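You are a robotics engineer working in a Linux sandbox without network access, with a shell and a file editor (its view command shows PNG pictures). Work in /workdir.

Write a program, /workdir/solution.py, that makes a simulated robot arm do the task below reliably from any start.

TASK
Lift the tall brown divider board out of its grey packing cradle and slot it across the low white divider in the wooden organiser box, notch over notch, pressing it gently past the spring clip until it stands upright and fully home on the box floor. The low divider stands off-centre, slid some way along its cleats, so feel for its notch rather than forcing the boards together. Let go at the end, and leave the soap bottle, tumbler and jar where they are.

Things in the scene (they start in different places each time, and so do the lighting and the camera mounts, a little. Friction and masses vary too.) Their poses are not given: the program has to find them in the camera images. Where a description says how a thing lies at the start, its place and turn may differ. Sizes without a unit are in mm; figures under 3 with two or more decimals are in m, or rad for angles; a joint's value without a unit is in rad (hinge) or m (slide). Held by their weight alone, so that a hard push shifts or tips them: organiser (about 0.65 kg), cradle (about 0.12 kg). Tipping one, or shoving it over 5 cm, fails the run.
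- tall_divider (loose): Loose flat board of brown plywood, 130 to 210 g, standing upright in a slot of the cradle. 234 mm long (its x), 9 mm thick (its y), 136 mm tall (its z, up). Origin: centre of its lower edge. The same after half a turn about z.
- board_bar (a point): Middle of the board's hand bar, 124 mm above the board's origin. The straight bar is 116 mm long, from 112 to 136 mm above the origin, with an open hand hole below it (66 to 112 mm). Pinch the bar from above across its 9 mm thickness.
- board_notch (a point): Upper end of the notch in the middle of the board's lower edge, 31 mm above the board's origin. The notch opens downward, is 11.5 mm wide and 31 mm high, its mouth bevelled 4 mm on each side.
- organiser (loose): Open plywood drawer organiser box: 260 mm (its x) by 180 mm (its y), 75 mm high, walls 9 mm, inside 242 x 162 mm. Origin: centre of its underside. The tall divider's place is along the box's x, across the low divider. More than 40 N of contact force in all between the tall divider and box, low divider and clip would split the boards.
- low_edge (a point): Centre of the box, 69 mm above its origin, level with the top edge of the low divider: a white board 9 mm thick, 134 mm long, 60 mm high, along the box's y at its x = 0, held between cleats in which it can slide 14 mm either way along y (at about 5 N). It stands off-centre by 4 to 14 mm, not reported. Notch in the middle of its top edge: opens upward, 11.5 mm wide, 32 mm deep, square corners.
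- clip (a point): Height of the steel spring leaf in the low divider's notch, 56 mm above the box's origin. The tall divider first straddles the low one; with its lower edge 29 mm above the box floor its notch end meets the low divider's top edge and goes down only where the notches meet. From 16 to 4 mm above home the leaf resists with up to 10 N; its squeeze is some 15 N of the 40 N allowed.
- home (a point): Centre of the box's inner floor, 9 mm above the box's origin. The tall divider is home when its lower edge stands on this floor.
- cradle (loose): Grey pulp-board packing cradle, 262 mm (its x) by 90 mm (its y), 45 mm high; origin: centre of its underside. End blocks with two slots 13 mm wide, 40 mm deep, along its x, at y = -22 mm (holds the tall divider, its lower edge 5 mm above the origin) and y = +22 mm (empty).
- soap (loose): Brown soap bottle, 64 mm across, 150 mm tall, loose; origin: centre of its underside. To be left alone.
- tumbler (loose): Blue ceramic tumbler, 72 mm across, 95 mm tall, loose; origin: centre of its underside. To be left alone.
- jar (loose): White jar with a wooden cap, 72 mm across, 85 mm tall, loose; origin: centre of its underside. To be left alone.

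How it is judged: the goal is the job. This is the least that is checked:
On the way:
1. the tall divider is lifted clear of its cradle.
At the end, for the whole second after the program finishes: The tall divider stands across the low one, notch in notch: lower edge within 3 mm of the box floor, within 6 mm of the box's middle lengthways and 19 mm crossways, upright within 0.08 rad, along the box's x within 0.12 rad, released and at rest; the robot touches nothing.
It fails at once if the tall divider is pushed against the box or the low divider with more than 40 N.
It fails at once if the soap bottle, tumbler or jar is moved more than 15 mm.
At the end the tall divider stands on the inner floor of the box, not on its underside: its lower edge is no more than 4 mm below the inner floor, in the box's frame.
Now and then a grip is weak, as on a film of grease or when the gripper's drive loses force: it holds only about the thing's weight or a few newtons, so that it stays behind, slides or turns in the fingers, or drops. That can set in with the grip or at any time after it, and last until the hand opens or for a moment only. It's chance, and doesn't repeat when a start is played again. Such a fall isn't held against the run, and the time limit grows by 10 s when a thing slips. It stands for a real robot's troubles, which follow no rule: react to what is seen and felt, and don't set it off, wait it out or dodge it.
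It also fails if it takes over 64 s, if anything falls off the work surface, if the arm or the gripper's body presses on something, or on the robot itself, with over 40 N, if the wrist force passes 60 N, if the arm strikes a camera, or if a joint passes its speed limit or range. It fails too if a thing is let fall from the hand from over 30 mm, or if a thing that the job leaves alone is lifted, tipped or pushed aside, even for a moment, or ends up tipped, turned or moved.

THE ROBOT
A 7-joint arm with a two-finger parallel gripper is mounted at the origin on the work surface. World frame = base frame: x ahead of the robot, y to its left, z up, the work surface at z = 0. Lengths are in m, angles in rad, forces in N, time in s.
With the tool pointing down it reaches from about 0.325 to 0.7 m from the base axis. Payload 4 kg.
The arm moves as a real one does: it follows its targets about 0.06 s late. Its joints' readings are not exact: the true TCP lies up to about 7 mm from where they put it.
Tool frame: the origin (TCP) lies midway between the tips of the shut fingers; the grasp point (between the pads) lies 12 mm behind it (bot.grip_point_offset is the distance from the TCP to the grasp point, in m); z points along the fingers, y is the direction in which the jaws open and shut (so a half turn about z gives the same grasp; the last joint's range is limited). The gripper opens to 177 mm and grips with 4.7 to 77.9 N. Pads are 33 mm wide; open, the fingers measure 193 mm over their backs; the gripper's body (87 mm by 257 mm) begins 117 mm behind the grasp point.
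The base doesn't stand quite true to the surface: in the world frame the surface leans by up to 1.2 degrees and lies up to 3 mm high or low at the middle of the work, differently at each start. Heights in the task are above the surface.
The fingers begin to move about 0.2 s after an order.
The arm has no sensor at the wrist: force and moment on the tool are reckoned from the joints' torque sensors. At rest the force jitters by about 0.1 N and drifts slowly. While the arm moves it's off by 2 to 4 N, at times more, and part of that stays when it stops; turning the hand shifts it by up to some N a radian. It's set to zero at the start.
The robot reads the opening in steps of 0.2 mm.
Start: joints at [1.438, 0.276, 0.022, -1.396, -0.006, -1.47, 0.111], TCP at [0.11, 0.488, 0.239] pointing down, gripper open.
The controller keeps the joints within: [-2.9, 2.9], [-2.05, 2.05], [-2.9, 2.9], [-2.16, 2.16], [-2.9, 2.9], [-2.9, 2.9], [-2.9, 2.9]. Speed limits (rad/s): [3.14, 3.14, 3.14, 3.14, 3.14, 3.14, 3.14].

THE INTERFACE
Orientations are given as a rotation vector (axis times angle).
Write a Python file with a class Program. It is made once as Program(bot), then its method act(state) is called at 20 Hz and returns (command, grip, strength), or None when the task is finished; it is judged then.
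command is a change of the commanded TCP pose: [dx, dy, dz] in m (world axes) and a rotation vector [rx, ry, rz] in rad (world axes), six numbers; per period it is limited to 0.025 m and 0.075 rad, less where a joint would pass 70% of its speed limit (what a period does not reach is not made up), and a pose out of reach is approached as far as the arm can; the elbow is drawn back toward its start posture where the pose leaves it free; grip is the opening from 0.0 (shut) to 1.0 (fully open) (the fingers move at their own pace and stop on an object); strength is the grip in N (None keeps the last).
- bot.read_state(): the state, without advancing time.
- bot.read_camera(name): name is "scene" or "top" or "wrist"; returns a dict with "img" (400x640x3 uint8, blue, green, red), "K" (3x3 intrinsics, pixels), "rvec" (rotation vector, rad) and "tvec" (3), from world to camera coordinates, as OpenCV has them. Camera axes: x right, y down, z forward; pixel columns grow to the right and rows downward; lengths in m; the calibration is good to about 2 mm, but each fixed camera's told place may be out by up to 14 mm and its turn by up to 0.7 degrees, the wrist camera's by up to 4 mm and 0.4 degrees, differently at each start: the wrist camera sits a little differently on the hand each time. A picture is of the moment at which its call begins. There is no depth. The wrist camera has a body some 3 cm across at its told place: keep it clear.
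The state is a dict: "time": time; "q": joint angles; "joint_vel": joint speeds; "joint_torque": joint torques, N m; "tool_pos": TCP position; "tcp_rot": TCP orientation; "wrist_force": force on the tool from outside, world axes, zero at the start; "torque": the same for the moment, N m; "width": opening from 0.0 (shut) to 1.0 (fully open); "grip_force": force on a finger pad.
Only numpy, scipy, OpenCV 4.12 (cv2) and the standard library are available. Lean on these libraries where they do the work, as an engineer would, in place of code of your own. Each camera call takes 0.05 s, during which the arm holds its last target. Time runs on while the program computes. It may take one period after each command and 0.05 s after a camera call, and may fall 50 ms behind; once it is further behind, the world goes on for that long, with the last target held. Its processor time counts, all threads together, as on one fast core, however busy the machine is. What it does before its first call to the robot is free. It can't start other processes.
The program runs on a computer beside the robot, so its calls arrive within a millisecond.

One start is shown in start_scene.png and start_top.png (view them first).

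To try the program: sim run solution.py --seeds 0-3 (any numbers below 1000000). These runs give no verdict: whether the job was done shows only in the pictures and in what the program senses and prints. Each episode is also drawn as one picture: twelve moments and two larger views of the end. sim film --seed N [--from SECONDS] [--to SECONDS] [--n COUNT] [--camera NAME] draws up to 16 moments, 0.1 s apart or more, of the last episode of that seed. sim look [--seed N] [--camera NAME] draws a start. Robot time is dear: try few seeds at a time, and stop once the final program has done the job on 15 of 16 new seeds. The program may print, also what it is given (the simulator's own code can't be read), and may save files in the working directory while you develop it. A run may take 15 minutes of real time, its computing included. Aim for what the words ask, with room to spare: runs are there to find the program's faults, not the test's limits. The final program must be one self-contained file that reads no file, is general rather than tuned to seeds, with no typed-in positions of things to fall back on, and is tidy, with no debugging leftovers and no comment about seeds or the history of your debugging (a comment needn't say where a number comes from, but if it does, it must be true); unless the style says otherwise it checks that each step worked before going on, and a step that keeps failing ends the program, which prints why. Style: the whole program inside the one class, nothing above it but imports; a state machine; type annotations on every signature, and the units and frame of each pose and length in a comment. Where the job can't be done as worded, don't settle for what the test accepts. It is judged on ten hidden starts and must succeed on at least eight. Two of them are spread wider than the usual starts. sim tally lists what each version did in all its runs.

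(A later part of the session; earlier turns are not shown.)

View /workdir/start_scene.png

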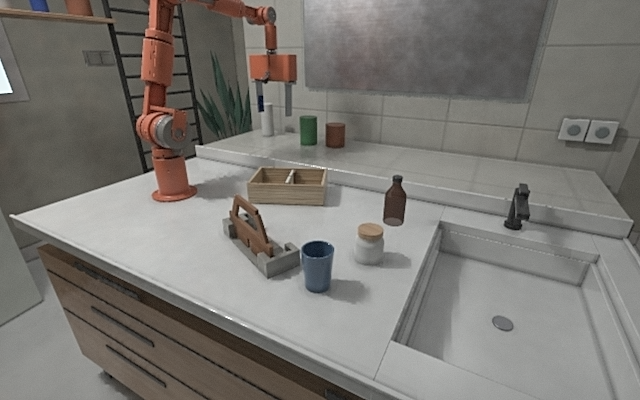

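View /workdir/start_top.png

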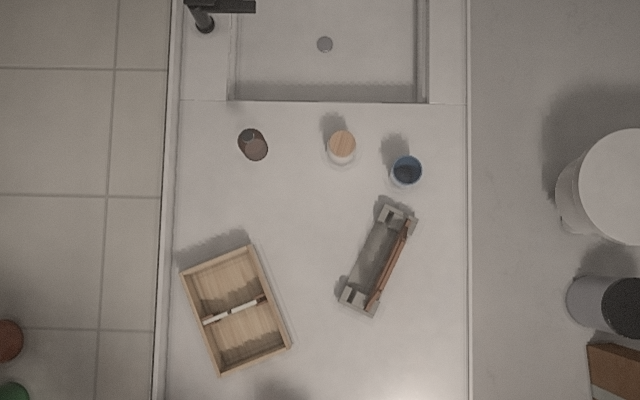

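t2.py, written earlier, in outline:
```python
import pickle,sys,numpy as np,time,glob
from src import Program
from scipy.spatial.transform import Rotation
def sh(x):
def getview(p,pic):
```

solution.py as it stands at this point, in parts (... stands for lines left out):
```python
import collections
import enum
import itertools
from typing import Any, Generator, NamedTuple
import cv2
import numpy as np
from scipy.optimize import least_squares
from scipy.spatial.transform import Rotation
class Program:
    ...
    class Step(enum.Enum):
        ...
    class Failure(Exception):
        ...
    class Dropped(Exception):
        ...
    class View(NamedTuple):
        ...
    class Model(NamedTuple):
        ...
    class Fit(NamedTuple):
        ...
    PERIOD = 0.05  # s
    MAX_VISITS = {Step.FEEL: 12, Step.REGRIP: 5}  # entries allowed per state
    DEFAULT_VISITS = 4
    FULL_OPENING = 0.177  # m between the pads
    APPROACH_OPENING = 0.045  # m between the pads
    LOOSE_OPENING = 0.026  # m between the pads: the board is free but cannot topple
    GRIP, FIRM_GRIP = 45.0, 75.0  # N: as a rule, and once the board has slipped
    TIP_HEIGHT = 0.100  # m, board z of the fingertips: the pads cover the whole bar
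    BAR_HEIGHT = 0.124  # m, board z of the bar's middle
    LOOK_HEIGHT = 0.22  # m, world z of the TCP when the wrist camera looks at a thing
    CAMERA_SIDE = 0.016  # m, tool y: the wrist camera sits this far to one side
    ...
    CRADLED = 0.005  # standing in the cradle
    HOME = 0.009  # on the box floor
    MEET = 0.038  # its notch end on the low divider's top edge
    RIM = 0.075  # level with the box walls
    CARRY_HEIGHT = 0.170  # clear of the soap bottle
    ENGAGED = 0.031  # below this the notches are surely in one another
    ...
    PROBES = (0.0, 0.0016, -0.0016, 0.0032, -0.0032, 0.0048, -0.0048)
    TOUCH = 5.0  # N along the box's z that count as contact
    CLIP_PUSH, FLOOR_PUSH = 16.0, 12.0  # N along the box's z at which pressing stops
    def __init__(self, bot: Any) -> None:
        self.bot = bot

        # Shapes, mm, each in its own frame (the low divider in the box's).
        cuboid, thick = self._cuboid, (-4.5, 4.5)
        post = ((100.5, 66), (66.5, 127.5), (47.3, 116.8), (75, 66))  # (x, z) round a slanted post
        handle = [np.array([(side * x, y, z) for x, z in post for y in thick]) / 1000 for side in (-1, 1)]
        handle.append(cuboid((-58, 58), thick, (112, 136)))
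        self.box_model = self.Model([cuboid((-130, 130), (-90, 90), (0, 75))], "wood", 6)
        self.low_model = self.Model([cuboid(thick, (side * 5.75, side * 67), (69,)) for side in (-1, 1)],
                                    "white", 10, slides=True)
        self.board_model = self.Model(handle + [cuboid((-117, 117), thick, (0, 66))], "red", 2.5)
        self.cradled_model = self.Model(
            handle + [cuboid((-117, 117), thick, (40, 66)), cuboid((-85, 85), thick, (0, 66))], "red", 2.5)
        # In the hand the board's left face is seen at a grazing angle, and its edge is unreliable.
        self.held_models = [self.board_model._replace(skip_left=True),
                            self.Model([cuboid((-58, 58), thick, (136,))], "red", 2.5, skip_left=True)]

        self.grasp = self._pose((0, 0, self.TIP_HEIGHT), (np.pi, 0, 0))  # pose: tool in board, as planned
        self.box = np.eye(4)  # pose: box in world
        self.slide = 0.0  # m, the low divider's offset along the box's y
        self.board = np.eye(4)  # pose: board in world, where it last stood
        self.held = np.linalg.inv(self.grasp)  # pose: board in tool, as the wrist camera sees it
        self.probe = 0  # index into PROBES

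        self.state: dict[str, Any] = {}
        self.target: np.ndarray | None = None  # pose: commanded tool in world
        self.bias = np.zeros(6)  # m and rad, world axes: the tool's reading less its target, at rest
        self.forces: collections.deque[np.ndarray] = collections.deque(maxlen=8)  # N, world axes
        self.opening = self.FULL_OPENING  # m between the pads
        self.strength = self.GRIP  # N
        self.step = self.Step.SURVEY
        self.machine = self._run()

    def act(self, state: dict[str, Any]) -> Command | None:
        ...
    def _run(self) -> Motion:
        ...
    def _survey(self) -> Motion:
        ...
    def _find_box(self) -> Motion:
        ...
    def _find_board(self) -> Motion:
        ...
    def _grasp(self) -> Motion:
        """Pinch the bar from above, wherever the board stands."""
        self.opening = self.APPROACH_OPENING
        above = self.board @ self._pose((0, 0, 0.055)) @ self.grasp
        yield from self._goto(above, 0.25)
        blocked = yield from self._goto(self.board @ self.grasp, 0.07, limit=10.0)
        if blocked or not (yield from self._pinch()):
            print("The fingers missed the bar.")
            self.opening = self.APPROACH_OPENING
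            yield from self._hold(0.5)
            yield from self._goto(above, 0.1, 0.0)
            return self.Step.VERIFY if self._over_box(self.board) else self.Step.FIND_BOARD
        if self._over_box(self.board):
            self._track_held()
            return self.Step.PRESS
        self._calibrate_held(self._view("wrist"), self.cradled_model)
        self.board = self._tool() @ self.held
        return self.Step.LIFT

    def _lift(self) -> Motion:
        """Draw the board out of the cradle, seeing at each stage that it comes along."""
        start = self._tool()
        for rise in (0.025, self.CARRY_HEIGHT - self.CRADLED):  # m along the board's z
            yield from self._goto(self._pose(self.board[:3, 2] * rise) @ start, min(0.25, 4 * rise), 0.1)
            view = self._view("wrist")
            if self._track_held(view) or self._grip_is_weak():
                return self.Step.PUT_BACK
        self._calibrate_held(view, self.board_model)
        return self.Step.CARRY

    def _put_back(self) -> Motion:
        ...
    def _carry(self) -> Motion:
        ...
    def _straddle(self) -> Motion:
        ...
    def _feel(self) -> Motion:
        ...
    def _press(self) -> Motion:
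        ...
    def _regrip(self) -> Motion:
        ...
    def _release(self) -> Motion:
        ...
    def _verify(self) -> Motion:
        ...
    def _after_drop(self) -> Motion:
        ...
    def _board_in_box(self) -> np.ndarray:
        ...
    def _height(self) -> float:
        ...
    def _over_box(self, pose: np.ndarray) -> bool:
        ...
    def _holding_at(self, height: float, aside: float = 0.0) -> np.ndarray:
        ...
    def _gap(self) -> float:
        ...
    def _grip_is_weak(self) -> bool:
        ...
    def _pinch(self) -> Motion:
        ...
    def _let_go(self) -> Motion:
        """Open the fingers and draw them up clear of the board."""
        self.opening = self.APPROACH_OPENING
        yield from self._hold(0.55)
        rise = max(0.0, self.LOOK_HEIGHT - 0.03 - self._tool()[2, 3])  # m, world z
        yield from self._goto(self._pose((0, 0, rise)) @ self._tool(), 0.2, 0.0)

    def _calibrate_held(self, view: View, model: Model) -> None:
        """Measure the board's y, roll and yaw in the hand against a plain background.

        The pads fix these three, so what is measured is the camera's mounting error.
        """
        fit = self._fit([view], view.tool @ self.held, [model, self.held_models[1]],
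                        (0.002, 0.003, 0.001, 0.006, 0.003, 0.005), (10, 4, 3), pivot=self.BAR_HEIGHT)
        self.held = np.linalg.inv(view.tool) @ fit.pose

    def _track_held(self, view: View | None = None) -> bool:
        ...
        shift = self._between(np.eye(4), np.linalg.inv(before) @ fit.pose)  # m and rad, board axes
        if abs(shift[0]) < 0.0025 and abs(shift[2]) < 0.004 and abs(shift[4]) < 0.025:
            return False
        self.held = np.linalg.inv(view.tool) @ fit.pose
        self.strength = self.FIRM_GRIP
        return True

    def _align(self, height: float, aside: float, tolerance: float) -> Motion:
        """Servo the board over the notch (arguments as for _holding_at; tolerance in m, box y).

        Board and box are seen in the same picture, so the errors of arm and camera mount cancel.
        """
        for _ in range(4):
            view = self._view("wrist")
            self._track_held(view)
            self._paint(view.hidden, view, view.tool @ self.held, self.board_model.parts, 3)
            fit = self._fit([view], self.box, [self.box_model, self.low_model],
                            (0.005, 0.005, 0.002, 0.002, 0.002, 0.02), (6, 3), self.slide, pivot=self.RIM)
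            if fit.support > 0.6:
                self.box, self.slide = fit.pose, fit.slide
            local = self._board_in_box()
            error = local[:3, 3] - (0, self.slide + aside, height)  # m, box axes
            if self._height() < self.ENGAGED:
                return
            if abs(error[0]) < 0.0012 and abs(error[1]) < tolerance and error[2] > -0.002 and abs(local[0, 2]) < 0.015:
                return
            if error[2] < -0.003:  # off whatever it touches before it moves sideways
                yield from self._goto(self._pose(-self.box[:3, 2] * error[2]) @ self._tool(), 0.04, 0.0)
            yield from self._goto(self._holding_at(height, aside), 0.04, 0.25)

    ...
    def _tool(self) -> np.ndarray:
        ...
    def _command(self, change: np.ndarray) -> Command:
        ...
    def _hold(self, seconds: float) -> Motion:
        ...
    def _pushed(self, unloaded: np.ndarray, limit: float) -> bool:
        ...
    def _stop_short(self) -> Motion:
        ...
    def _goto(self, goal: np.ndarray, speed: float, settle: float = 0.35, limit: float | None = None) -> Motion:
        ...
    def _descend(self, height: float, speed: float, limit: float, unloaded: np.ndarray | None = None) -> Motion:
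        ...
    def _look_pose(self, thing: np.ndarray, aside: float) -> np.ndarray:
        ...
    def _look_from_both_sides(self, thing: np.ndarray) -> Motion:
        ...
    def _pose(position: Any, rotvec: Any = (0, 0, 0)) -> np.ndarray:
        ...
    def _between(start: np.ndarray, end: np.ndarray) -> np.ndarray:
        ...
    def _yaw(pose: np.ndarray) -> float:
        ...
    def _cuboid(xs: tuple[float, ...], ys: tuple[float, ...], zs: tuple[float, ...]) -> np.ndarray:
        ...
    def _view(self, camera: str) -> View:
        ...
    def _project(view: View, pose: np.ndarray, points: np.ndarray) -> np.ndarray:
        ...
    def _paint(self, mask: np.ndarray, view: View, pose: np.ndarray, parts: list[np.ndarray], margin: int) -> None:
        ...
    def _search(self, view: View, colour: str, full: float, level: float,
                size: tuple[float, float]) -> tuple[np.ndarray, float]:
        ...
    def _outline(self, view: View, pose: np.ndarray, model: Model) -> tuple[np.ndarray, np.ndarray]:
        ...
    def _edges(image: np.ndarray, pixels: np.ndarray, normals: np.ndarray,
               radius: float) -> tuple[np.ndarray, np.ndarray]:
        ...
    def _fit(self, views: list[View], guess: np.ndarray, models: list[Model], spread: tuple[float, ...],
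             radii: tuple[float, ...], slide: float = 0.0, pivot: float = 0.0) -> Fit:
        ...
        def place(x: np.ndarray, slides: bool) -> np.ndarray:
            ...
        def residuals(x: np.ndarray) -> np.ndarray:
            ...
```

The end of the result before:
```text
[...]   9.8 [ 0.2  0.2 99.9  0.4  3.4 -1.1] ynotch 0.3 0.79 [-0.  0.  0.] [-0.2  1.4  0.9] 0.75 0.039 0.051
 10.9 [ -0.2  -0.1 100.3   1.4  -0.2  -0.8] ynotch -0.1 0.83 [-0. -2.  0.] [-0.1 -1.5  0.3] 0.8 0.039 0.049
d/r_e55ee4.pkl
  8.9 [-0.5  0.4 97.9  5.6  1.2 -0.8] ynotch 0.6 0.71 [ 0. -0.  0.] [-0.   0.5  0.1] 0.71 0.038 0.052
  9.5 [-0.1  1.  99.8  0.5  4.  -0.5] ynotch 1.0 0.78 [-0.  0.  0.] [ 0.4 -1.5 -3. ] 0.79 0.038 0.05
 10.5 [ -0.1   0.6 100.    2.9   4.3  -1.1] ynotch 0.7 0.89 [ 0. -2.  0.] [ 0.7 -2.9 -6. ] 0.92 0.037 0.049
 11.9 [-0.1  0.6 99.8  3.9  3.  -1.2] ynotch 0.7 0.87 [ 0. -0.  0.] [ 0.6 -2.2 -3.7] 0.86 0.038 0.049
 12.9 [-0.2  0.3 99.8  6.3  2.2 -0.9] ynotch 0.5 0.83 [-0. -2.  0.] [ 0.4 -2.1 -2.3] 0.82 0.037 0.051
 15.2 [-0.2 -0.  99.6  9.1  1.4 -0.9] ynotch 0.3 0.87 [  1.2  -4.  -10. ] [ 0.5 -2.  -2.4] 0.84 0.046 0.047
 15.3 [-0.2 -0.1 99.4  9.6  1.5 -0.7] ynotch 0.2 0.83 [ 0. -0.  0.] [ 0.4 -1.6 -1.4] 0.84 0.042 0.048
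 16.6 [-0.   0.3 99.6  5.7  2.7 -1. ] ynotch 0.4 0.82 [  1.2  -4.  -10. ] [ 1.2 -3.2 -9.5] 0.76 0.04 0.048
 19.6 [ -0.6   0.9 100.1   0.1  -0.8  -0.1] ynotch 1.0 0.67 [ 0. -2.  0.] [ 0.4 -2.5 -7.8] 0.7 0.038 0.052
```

```bash
cd /workdir; cat > t4.py <<'E'
from t2 import *
import cv2
np.set_printoptions(precision=2)
out=[]
for f in sorted(glob.glob('d/r_*.pkl')):
    p=Program(None);self=p
    log,pics,notes=pickle.load(open(f,'rb'));seen=set();RR=[]
    for t,i,n in notes:
        if n[0] in('verify','putback','press'):break
        if n[0]!='held' or i in seen:continue
        seen.add(i)
        view=getview(p,pics[i])
        g=view.tool@p._pose((0,0,-.001))@np.linalg.inv(p.grasp)
        g=p._scan(view,g,(np.arange(-4,4.1,.5)*1e-3,np.arange(-6,6.1,.4)*1e-3,0,np.arange(-.01,.011,.005),0,0),(.003,.004,.002,.006,1,1))
        fit=p._fit([view],g,p.top_faces[:3],(.002,.002,.0001,.003,.0001,.003),(2,2),pivot=.124)
        r=[]
        for x,z in((117,66),(100.5,66),(66.5,127.5),(58,136)):
            P=np.array([(x,y,z) for y in(-2,0,2)])/1e3;uv=p._project(view,fit.pose,P);E,c=p._edges(view.maps['any'],uv,np.tile([0,-1.],(3,1)),2.5);r+=[np.median((uv-E)[:,1])]
        RR.append(r)
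        if 'c9cb53' in f or ('52cba4' in f and len(seen)<3):
            I=cv2.resize(np.clip(view.maps['any'][20:170,320:370]*1.5,0,255).astype('u1'),None,fx=4,fy=4,interpolation=cv2.INTER_CUBIC);out.append(I)
    print(f,np.median(RR,0),np.std(RR,0))
cv2.imwrite('m.png',np.hstack(out))
E
python3 t4.py
```

View /workdir/m.png

```text
d/r_13bca0.pkl [ 0.92 -0.02 -0.34 -0.2 ] [0.25 0.18 0.69 0.25]
d/r_197736.pkl [ 0.66 -0.17 -2.28  0.14] [0.58 0.74 0.8  0.65]
d/r_290597.pkl [ 1.1   0.19 -1.2  -0.35] [0.44 0.17 0.23 0.32]
d/r_52cba4.pkl [ 0.35 -0.54 -2.42  0.43] [0.07 0.27 0.03 0.18]
d/r_61bc33.pkl [ 0.89  0.01 -2.16 -0.12] [0.54 0.1  0.12 0.32]
d/r_6bec23.pkl [ 0.81 -0.1  -2.19  0.02] [0.41 0.26 0.73 0.23]
d/r_c9cb53.pkl [ 0.6   0.55 -2.4  -1.09] [0.78 1.28 0.07 0.66]
d/r_d2963c.pkl [ 1.1   0.11 -0.92 -0.37] [0.63 0.1  0.41 0.18]
d/r_daefb0.pkl [ 0.28  0.03 -2.35 -0.12] [0.5  0.38 0.06 0.17]
d/r_e55ee4.pkl [ 0.1   0.12 -1.43 -0.18] [0.28 0.09 1.06 0.11]
```

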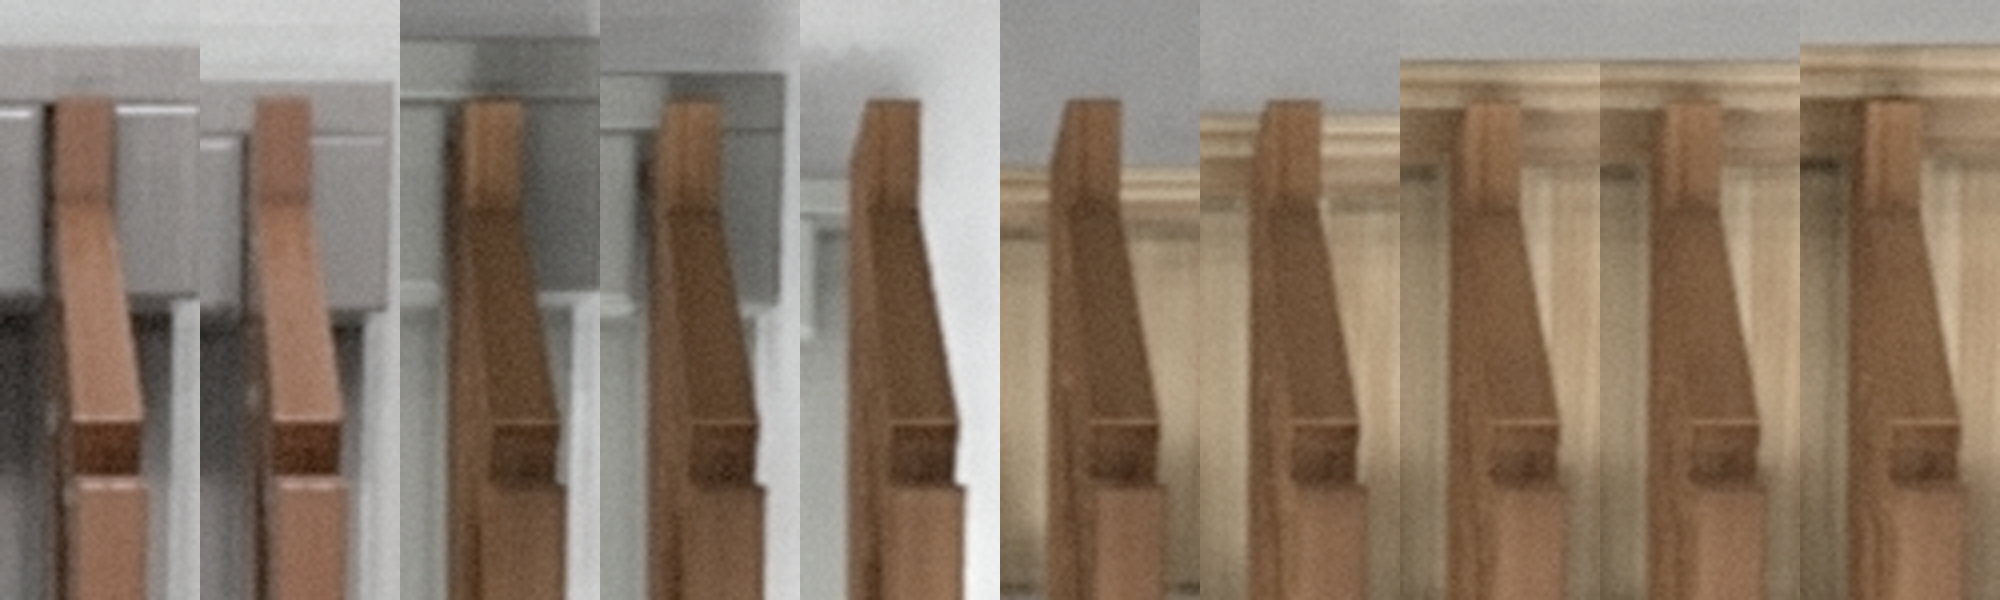

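```bash
cd /workdir; python3 - <<'E'
s=open('src.py').read()
s=s.replace("((100.5, 66), (66.5, 127.5), (47.3, 116.8), (75, 66))","((100.2, 66), (65.3, 127.5), (46.5, 116.8), (75, 66))").replace("(-100.5, 66)","(-100.2, 66)")
s=s.replace('''spread: tuple[float, ...]) -> np.ndarray:
        """Pose (board in world) whose''','''spread: tuple[float, ...]) -> tuple[np.ndarray, float]:
        """Pose (board in world) whose''')
s=s.replace("@ self._pose(-bar)\n","@ self._pose(-bar), float(score.max())\n")
open('src.py','w').write(s)
E
cat > t5.py <<'E'
from t2 import *
np.set_printoptions(precision=2)
G={};Y=[]
for f in sorted(glob.glob('d/r_*.pkl')):
    p=Program(None);self=p
    log,pics,notes=pickle.load(open(f,'rb'));seen=set()
    for t,i,n in notes:
        if n[0] in('verify','putback'):break
        if n[0]!='held' or i in seen:continue
        seen.add(i)
        view=getview(p,pics[i])
        if len(seen) in(1,3):
            g=view.tool@p._pose((0,0,-.001))@np.linalg.inv(p.grasp)
            g,_=p._scan(view,g,(np.arange(-4,4.1,.5)*1e-3,np.arange(-6,6.1,.4)*1e-3,0,np.arange(-.01,.011,.005),0,0),(.003,.004,.002,.006,1,1))
            fit=p._fit([view],g,p.top_faces[:3],(.002,.002,.001,.003,.002,.003),(2,2),pivot=.124)
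            p.held=np.linalg.inv(view.tool)@fit.pose;print(f,sh(p.held),round(fit.support,2));continue
        for dz,dp in((0,0),(.005,0),(-.005,0),(.009,0),(-.009,0),(-.02,0),(.02,0),(0,.03),(0,-.03),(-.01,.1),(-.01,-.05)):
            b=view.tool@p.held@p._pose((0,0,.124+dz),(0,dp,0))@p._pose((0,0,-.124))
            _,s0=p._scan(view,b,((-.0005,0,.0005),(-.0003,0,.0003),(-.0015,0,.0015),0,(-.005,0,.005),0),(.002,1,.01,1,.05,1))
            g2,s1=p._scan(view,b,(np.arange(-3,3.1,.75)*1e-3,0,np.arange(-36,31,2)*1e-3,0,np.arange(-.3,.301,.01),0),(.002,1,.01,1,.05,1))
            f2=p._fit([view],g2,p.top_faces[:3],(.001,1e-5,.002,1e-5,.005,1e-5),(2,2),pivot=.124)
            d=p._between(np.eye(4),np.linalg.inv(view.tool@p.held)@f2.pose)[[0,2,4]]*1e3
            G.setdefault((dz,dp),[]).append(np.r_[s1-s0,s0,s1,d])
for k,v in G.items():
    print(k);print(np.percentile(v,[0,5,50,95,100],axis=0).T[[0,3,4,5]].round(3).tolist())
print(np.percentile(G[0,0],[0,5,50,95,100],axis=0)[:,1],np.percentile(G[.02,0],[0,5,50,95,100],axis=0)[:,1])
E
python3 t5.py
```

```text
d/r_13bca0.pkl [ 1.9   1.06 98.65  0.86  0.16 -3.65] 0.81
d/r_13bca0.pkl [ 1.98  0.78 99.15  1.81  0.11 -2.75] 0.95
d/r_197736.pkl [ 0.5   0.22 97.99  6.92  0.46 -0.26] 0.79
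d/r_197736.pkl [ 0.5   0.48 98.96  4.98  0.5  -0.4 ] 0.86
d/r_290597.pkl [ 1.07  1.01 98.35  1.41  0.45 -2.54] 0.78
d/r_290597.pkl [ 1.08  0.72 98.9   2.78  0.63 -1.68] 0.95
d/r_52cba4.pkl [ 1.06 -1.23 98.61  0.95  0.1  -0.71] 0.73
d/r_52cba4.pkl [ 1.1  -1.19 99.05 -0.09  0.11  0.23] 0.82
d/r_61bc33.pkl [ 0.82 -2.36 98.35 -3.62  4.54  1.12] 0.78
d/r_61bc33.pkl [ 0.64 -1.76 98.94 -9.57  2.18  0.85] 0.88
d/r_6bec23.pkl [  0.53  -1.36  98.96 -11.46   0.13   0.29] 0.74
d/r_6bec23.pkl [  0.92  -1.61  98.96 -11.14   2.72   0.72] 0.92
d/r_c9cb53.pkl [ 0.32  0.11 96.8   8.56  0.89 -2.5 ] 0.77
d/r_c9cb53.pkl [ 1.1  -0.04 98.43  8.56  7.34 -1.17] 0.83
d/r_d2963c.pkl [ 0.57 -0.32 98.17  0.66  2.09 -0.96] 0.74
d/r_d2963c.pkl [ 0.91 -0.62 98.78  3.    3.75 -1.45] 0.92
d/r_daefb0.pkl [ 0.31 -0.03 98.92  0.57  4.05 -0.32] 0.86
d/r_daefb0.pkl [-0.27 -0.14 99.33  1.19  0.01 -0.54] 0.89
d/r_e55ee4.pkl [-0.18  0.55 98.73  5.37  0.17 -0.66] 0.66
d/r_e55ee4.pkl [-0.11  0.62 99.59  3.4  -0.09 -0.95] 0.88
(0, 0)
[[-0.025, -0.014, -0.002, 0.003, 0.016], [-0.862, -0.31, 0.088, 1.227, 5.107], [-2.356, -1.839, 0.287, 2.08, 3.032], [-40.149, -10.612, -1.156, 2.983, 7.883]]
(0.005, 0)
[[-0.025, -0.016, -0.001, 0.011, 0.012], [-1.14, -0.788, 0.02, 0.776, 4.989], [-1.739, -0.604, 0.624, 2.664, 5.318], [-39.535, -8.284, -0.68, 6.397, 8.873]]
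(-0.005, 0)
[[-0.011, -0.007, 0.002, 0.024, 0.028], [-0.807, -0.303, 0.206, 1.282, 6.077], [-5.272, -1.768, -0.161, 1.72, 3.258], [-48.019, -11.05, -2.663, 2.608, 7.446]]
(0.009, 0)
[[-0.01, -0.001, 0.023, 0.044, 0.055], [-2.298, -0.846, -0.005, 0.707, 4.989], [-1.739, -0.6, 0.769, 2.664, 5.318], [-39.535, -8.155, -0.541, 7.315, 18.355]]
(-0.009, 0)
[[0.007, 0.011, 0.039, 0.088, 0.105], [-0.807, -0.303, 0.299, 1.972, 6.077], [-5.919, -2.247, -0.273, 1.72, 3.258], [-48.019, -17.407, -3.252, 2.608, 7.446]]
(-0.02, 0)
[[0.065, 0.098, 0.171, 0.258, 0.272], [-1.199, -0.32, 0.32, 3.24, 10.172], [-10.688, -4.788, -0.254, 1.903, 5.648], [-79.642, -27.352, -3.129, 3.364, 9.171]]
(0.02, 0)
[[0.023, 0.064, 0.193, 0.291, 0.325], [-1.199, -0.947, -0.003, 1.032, 5.053], [-2.022, -1.136, 0.748, 2.806, 5.648], [-40.028, -10.454, -0.589, 7.89, 9.732]]
(0, 0.03)
[[-0.001, 0.036, 0.086, 0.137, 0.141], [-2.185, -0.738, 0.088, 1.027, 4.959], [-4.965, -1.253, 0.272, 2.063, 3.852], [-39.358, -10.426, -1.156, 7.3, 17.505]]
(0, -0.03)
[[-0.004, 0.006, 0.074, 0.14, 0.155], [-0.711, -0.283, 0.071, 2.318, 5.342], [-3.527, -2.004, 0.341, 1.65, 3.116], [-40.128, -18.266, -1.023, 1.563, 5.616]]
(-0.01, 0.1)
[[0.065, 0.136, 0.217, 0.323, 0.334], [-1.201, -0.796, 0.117, 2.185, 9.354], [-5.767, -2.481, 0.473, 1.79, 5.671], [-70.851, -18.015, -1.742, 7.445, 9.219]]
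(-0.01, -0.05)
[[-0.012, 0.005, 0.063, 0.106, 0.114], [-0.677, -0.174, 0.664, 5.594, 9.417], [-6.61, -3.766, -0.868, 1.588, 2.133], [-73.17, -42.222, -6.901, 0.662, 6.566]]
[0.4  0.41 0.58 0.68 0.69] [0.25 0.27 0.34 0.44 0.5 ]
```

```bash
cd /workdir; python3 - <<'E'
s=open('src.py').read()
def rep(a,b,n=1):
    global s
    assert s.count(a)>=1,a
    s=s.replace(a,b)
def between(a,b,new):
    global s
    i=s.index(a);j=s.index(b,i);s=s[:i]+new+s[j:]
between("    def _calibrate_held","    def _align",'''    def _calibrate_held(self, view: View) -> None:
        """Measure the board's y, roll and yaw in the hand against a plain background.

        The pads fix these three, so what is measured is the camera's mounting error.
        """
        ranges = (np.linspace(-0.003, 0.003, 13), np.linspace(-0.006, 0.006, 31), 0, np.linspace(-0.01, 0.01, 5), 0, 0)
        pose, _ = self._scan(view, view.tool @ self.held, ranges, (0.003, 0.004, 1, 0.006, 1, 1))
        fit = self._fit([view], pose, self.top_faces[:3], (0.002, 0.002, 0.001, 0.003, 0.002, 0.003), (2, 2),
                        pivot=self.BAR_HEIGHT)
        self.held = np.linalg.inv(view.tool) @ fit.pose
        self.note("held", self.held, fit.support, "calib", self.state["width"] * 177, self.state["grip_force"])  #DEV

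    def _track_held(self, view: View | None = None) -> bool:
        """See whether the board has slid or turned between the pads; if so, follow it and grip harder."""
        view = view or self._view("wrist")
        if self._gap() < 0.005:
            raise self.Dropped
        before = view.tool @ self.held
        spread = (0.002, 1, 0.01, 1, 0.03, 1)
        still = (np.linspace(-0.0005, 0.0005, 3), np.linspace(-0.0003, 0.0003, 3), np.linspace(-0.0015, 0.0015, 3),
                 0, np.linspace(-0.005, 0.005, 3), 0)
        moved = (np.linspace(-0.003, 0.003, 9), 0, np.linspace(-0.036, 0.036, 37), 0, np.linspace(-0.3, 0.3, 61), 0)
        _, still_score = self._scan(view, before, still, spread)
        pose, moved_score = self._scan(view, before, moved, spread)
        fit = self._fit([view], pose, self.top_faces[:3], (0.001, 1e-5, 0.002, 1e-5, 0.005, 1e-5), (2, 2),
                        pivot=self.BAR_HEIGHT)
        shift = self._between(np.eye(4), np.linalg.inv(before) @ fit.pose)  # m and rad, board axes
        self.note("held", np.linalg.inv(view.tool) @ fit.pose, fit.support, shift * 1e3, moved_score - still_score, self.state["width"] * 177, self.state["grip_force"])  #DEV
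        if abs(shift[2]) < 0.0045 and moved_score < still_score + 0.025:
            return False
        self.note("slip", shift * 1e3, fit.support, moved_score - still_score)  #DEV
        self.held = np.linalg.inv(view.tool) @ fit.pose
        self.strength = self.FIRM_GRIP
        return True

''')
rep('self._calibrate_held(self._view("wrist"), self.cradled_model)','self._calibrate_held(self._view("wrist"))')
rep('self._calibrate_held(view, self.board_model)','self._calibrate_held(view)')
rep('''        self.note("board", guess, *fit)  #DEV
''','''        self.note("board", guess, *fit)  #DEV
        fit = self._fit(views, fit.pose, self.top_faces, (0.002, 0.002, 0.002, 0.01, 0.002, 0.01), (2, 2), pivot=self.BAR_HEIGHT)
        self.note("board", guess, *fit)  #DEV
''')
rep('''        self.note("verify", *fit)  #DEV
''','''        self.note("verify", *fit)  #DEV
        fit = self._fit(views, fit.pose, self.top_faces, (0.002, 0.002, 0.003, 0.01, 0.005, 0.01), (3, 2, 2), pivot=self.BAR_HEIGHT)
        self.note("verify", *fit)  #DEV
''')
open('src.py','w').write(s)
E
cat > t6.py <<'E'
from t2 import *
def drive(g):
    try:
        while 1: next(g)
    except StopIteration as e: return e.value
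for f in sorted(glob.glob('d/r_*.pkl')):
    if '13bca0' in f or '61bc33' in f: continue
    p=Program(None);log,pics,notes=pickle.load(open(f,'rb'))
    p.note=lambda *a:print('  ',a[0],*[sh(x) if isinstance(x,np.ndarray) else round(x,2) for x in a[1:]])
    print(f)
    v=getview(p,pics[0]);b,s1=p._search(v,"wood",20,.075,(.26,.18));p.board,s2=p._search(v,"red",20,.08,(.234,.016));print(sh(b),sh(p.board),round(s1,2),round(s2,2))
    p.box=[n[1] for t,i,n in notes if n[0]=='box'][0]
    def both(i):
        def g(_):
            return [getview(p,pics[i-1]),getview(p,pics[i])]
            yield
        p._look_from_both_sides=g
    both(3);drive(p._find_board())
    for t,i,n in notes:
        if n[0]=='align':p.box=n[1]
        if n[0]=='press':p.board=p.box@n[2]
        if n[0]=='verify':both(i);print(drive(p._verify()))
E
python3 t6.py
```

```text
d/r_197736.pkl
[ 375.  -200.     0.     0.     0.  -209.4] [ 400.   150.     0.     0.     0.  -418.9] 0.88 0.61
   board [ 400.   149.9    3.7   16.6    5.2 -418.8] [ 397.5  156.1    2.7   17.4    5.5 -401.1] 0.0 0.63
   board [ 400.   149.9    3.7   16.6    5.2 -418.8] [ 397.8  156.4    4.3   17.9    5.5 -404. ] 0.0 0.74
   verify [ -5.9   7.4  11.4  16.4 105.5  47.3] 0.0 0.19
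   verify [-5.6  7.6 11.5 18.2 97.4 48.7] 0.0 0.44
The board is not home: 2.5 mm above the floor.
Step.GRASP
   verify [-12.5   2.6  -9.9 -44.2   3.6  -8. ] 0.0 0.21
   verify [-12.9   4.1  -9.9 -33.3   3.6  -4.7] 0.0 0.51
The board is not home: -18.9 mm above the floor.
Step.GRASP
d/r_290597.pkl
[ 480.   170.     0.     0.     0.  -418.9] [ 585.  -160.     0.     0.     0.   209.4] 0.83 0.82
   board [ 585.  -160.     2.5   17.3   -6.2  209.3] [ 582.8 -155.1    3.6   16.9   -3.4  217.6] 0.0 0.71
   board [ 585.  -160.     2.5   17.3   -6.2  209.3] [ 583.1 -155.3    4.7   14.3   -4.   217.7] 0.0 0.78
   verify [ 0.7  2.8  8.5 -3.4 -2.8 -1.3] 0.0 0.58
   verify [-0.4  2.7 10.8 -9.6  3.3 -2.2] 0.0 0.86
Step.DONE
d/r_52cba4.pkl
[ 515.  -220.     0.     0.     0.  -261.8] [450.   35.    0.    0.    0.  314.2] 0.83 0.63
   board [449.9  34.9   4.   11.8 -17.6 314. ] [450.3  42.3   2.2   9.3 -16.2 301.4] 0.0 0.64
   board [449.9  34.9   4.   11.8 -17.6 314. ] [450.1  42.    2.8   8.5 -16.3 300.4] 0.0 0.8
   verify [ 1.9  3.1 22.3 12.3 19.7 33.5] 0.0 0.13
   verify [  1.9   0.4  22.2 -13.7  19.4  41.8] 0.0 0.33
The board was not seen standing in the box.
Step.VERIFY
   verify [ 1.9  3.3 23.3  9.4 10.2 38.1] 0.0 0.14
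   verify [ 1.8  2.  23.2  6.7 12.4 42.6] 0.0 0.33
The board was not seen standing in the box.
Step.VERIFY
   verify [ 2.2  3.  23.2  1.9  2.1 12.7] 0.0 0.13
   verify [  2.3   0.7  22.  -21.    0.    6.7] 0.0 0.32
The board was not seen standing in the box.
Step.VERIFY
   verify [ 2.4  2.3 23.5 -1.6 -3.2 -0.7] 0.0 0.11
   verify [ 2.5  2.4 23.3  6.9 -7.2  8.8] 0.0 0.32
The board was not seen standing in the box.
Step.VERIFY
d/r_6bec23.pkl
[490.  -45.    0.    0.    0.  418.9] [ 390.   200.     0.     0.     0.  -104.7] 0.83 0.76
   board [ 390.1  200.     7.2    1.8   12.4 -104.7] [394.7 195.7   6.2   1.8  13.8 -70.4] 0.0 0.65
   board [ 390.1  200.     7.2    1.8   12.4 -104.7] [394.5 196.1   6.8   3.7  15.1 -71.5] 0.0 0.74
   verify [ -2.5   8.8  13.4 -17.9  21.3   5.4] 0.0 0.4
   verify [-0.6 10.3 10.4 -6.9  4.8 -2.4] 0.0 0.82
Step.DONE
d/r_c9cb53.pkl
[ 480.   155.     0.     0.     0.  -104.7] [ 490.  -200.     0.     0.     0.  -157.1] 0.88 0.68
   board [ 490.1 -200.1    7.2    9.2   11.9 -157. ] [ 494.7 -193.6    7.9    0.8   12.9 -143.6] 0.0 0.67
   board [ 490.1 -200.1    7.2    9.2   11.9 -157. ] [ 494.2 -193.9    8.4   -1.6   13.2 -143.8] 0.0 0.77
   verify [ -3.   12.   12.1 -12.1  16.5   0.3] 0.0 0.58
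   verify [ -0.9  12.   10.5 -12.9   0.8   0. ] 0.0 0.83
Step.DONE
   verify [-2.6 12.2 12.1 -5.8 15.1  3.6] 0.0 0.58
   verify [-0.7 12.2 11.  -7.1  1.2  3.5] 0.0 0.82
Step.DONE
   verify [-1.9 12.1 11.9 -9.3 14.9 -0.4] 0.0 0.53
   verify [  0.2  12.1  10.6 -10.1   0.7  -0. ] 0.0 0.85
Step.DONE
   verify [-2.  12.1 12.5 -4.4 17.7  1.9] 0.0 0.55
   verify [ 0.3 12.1 11.4 -5.7  0.7  1.1] 0.0 0.81
The board is not home: 2.4 mm above the floor.
Step.GRASP
d/r_d2963c.pkl
[ 570.   155.     0.     0.     0.  -366.5] [ 520.   -75.     0.     0.     0.  -314.2] 0.87 0.71
   board [ 520.   -75.     2.5   -1.3    8.7 -314.2] [ 533.5  -75.5    3.3   -4.5    9.4 -281.4] 0.0 0.62
   board [ 520.   -75.     2.5   -1.3    8.7 -314.2] [ 533.3  -75.3    3.5   -1.2    8.7 -282.8] 0.0 0.73
   verify [ -3.    9.6  13.2 -18.1  21.7  -4.5] 0.0 0.32
   verify [ 0.2 10.3 10.7 -8.6  1.  -7.4] 0.0 0.85
Step.DONE
d/r_daefb0.pkl
[ 535.  -195.     0.     0.     0.    52.4] [ 540.    50.     0.     0.     0.  -314.2] 0.83 0.57
   board [ 540.    50.     1.6   17.9  -21.7 -314.5] [ 547.2   64.9    0.7   13.8  -17.9 -296.3] 0.0 0.56
   board [ 540.    50.     1.6   17.9  -21.7 -314.5] [ 547.1   65.8    1.9   20.2  -18.6 -297.4] 0.0 0.82
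   verify [ -0.5  -0.1  18.6 -78.7  85.2  -7.5] 0.0 0.21
   verify [ -0.6  -1.4  20.3 -93.9  88.4  -4.4] 0.0 0.35
The board was not seen standing in the box.
Step.VERIFY
d/r_e55ee4.pkl
[ 455.   160.     0.     0.     0.  -366.5] [ 545.   -85.     0.     0.     0.  -418.9] 0.82 0.76
   board [ 545.   -85.     0.3   21.2   -2.3 -418.9] [ 537.2  -83.6   -1.8   13.    -2.6 -395.5] 0.0 0.65
   board [ 545.   -85.     0.3   21.2   -2.3 -418.9] [ 536.7  -83.5   -0.6   11.    -3.3 -394.6] 0.0 0.76
   verify [  0.2   9.    9.2 -10.    6.8  -1.2] 0.0 0.75
   verify [  0.7   9.1  10.1 -10.9   2.5  -1.7] 0.0 0.8
Step.DONE
```

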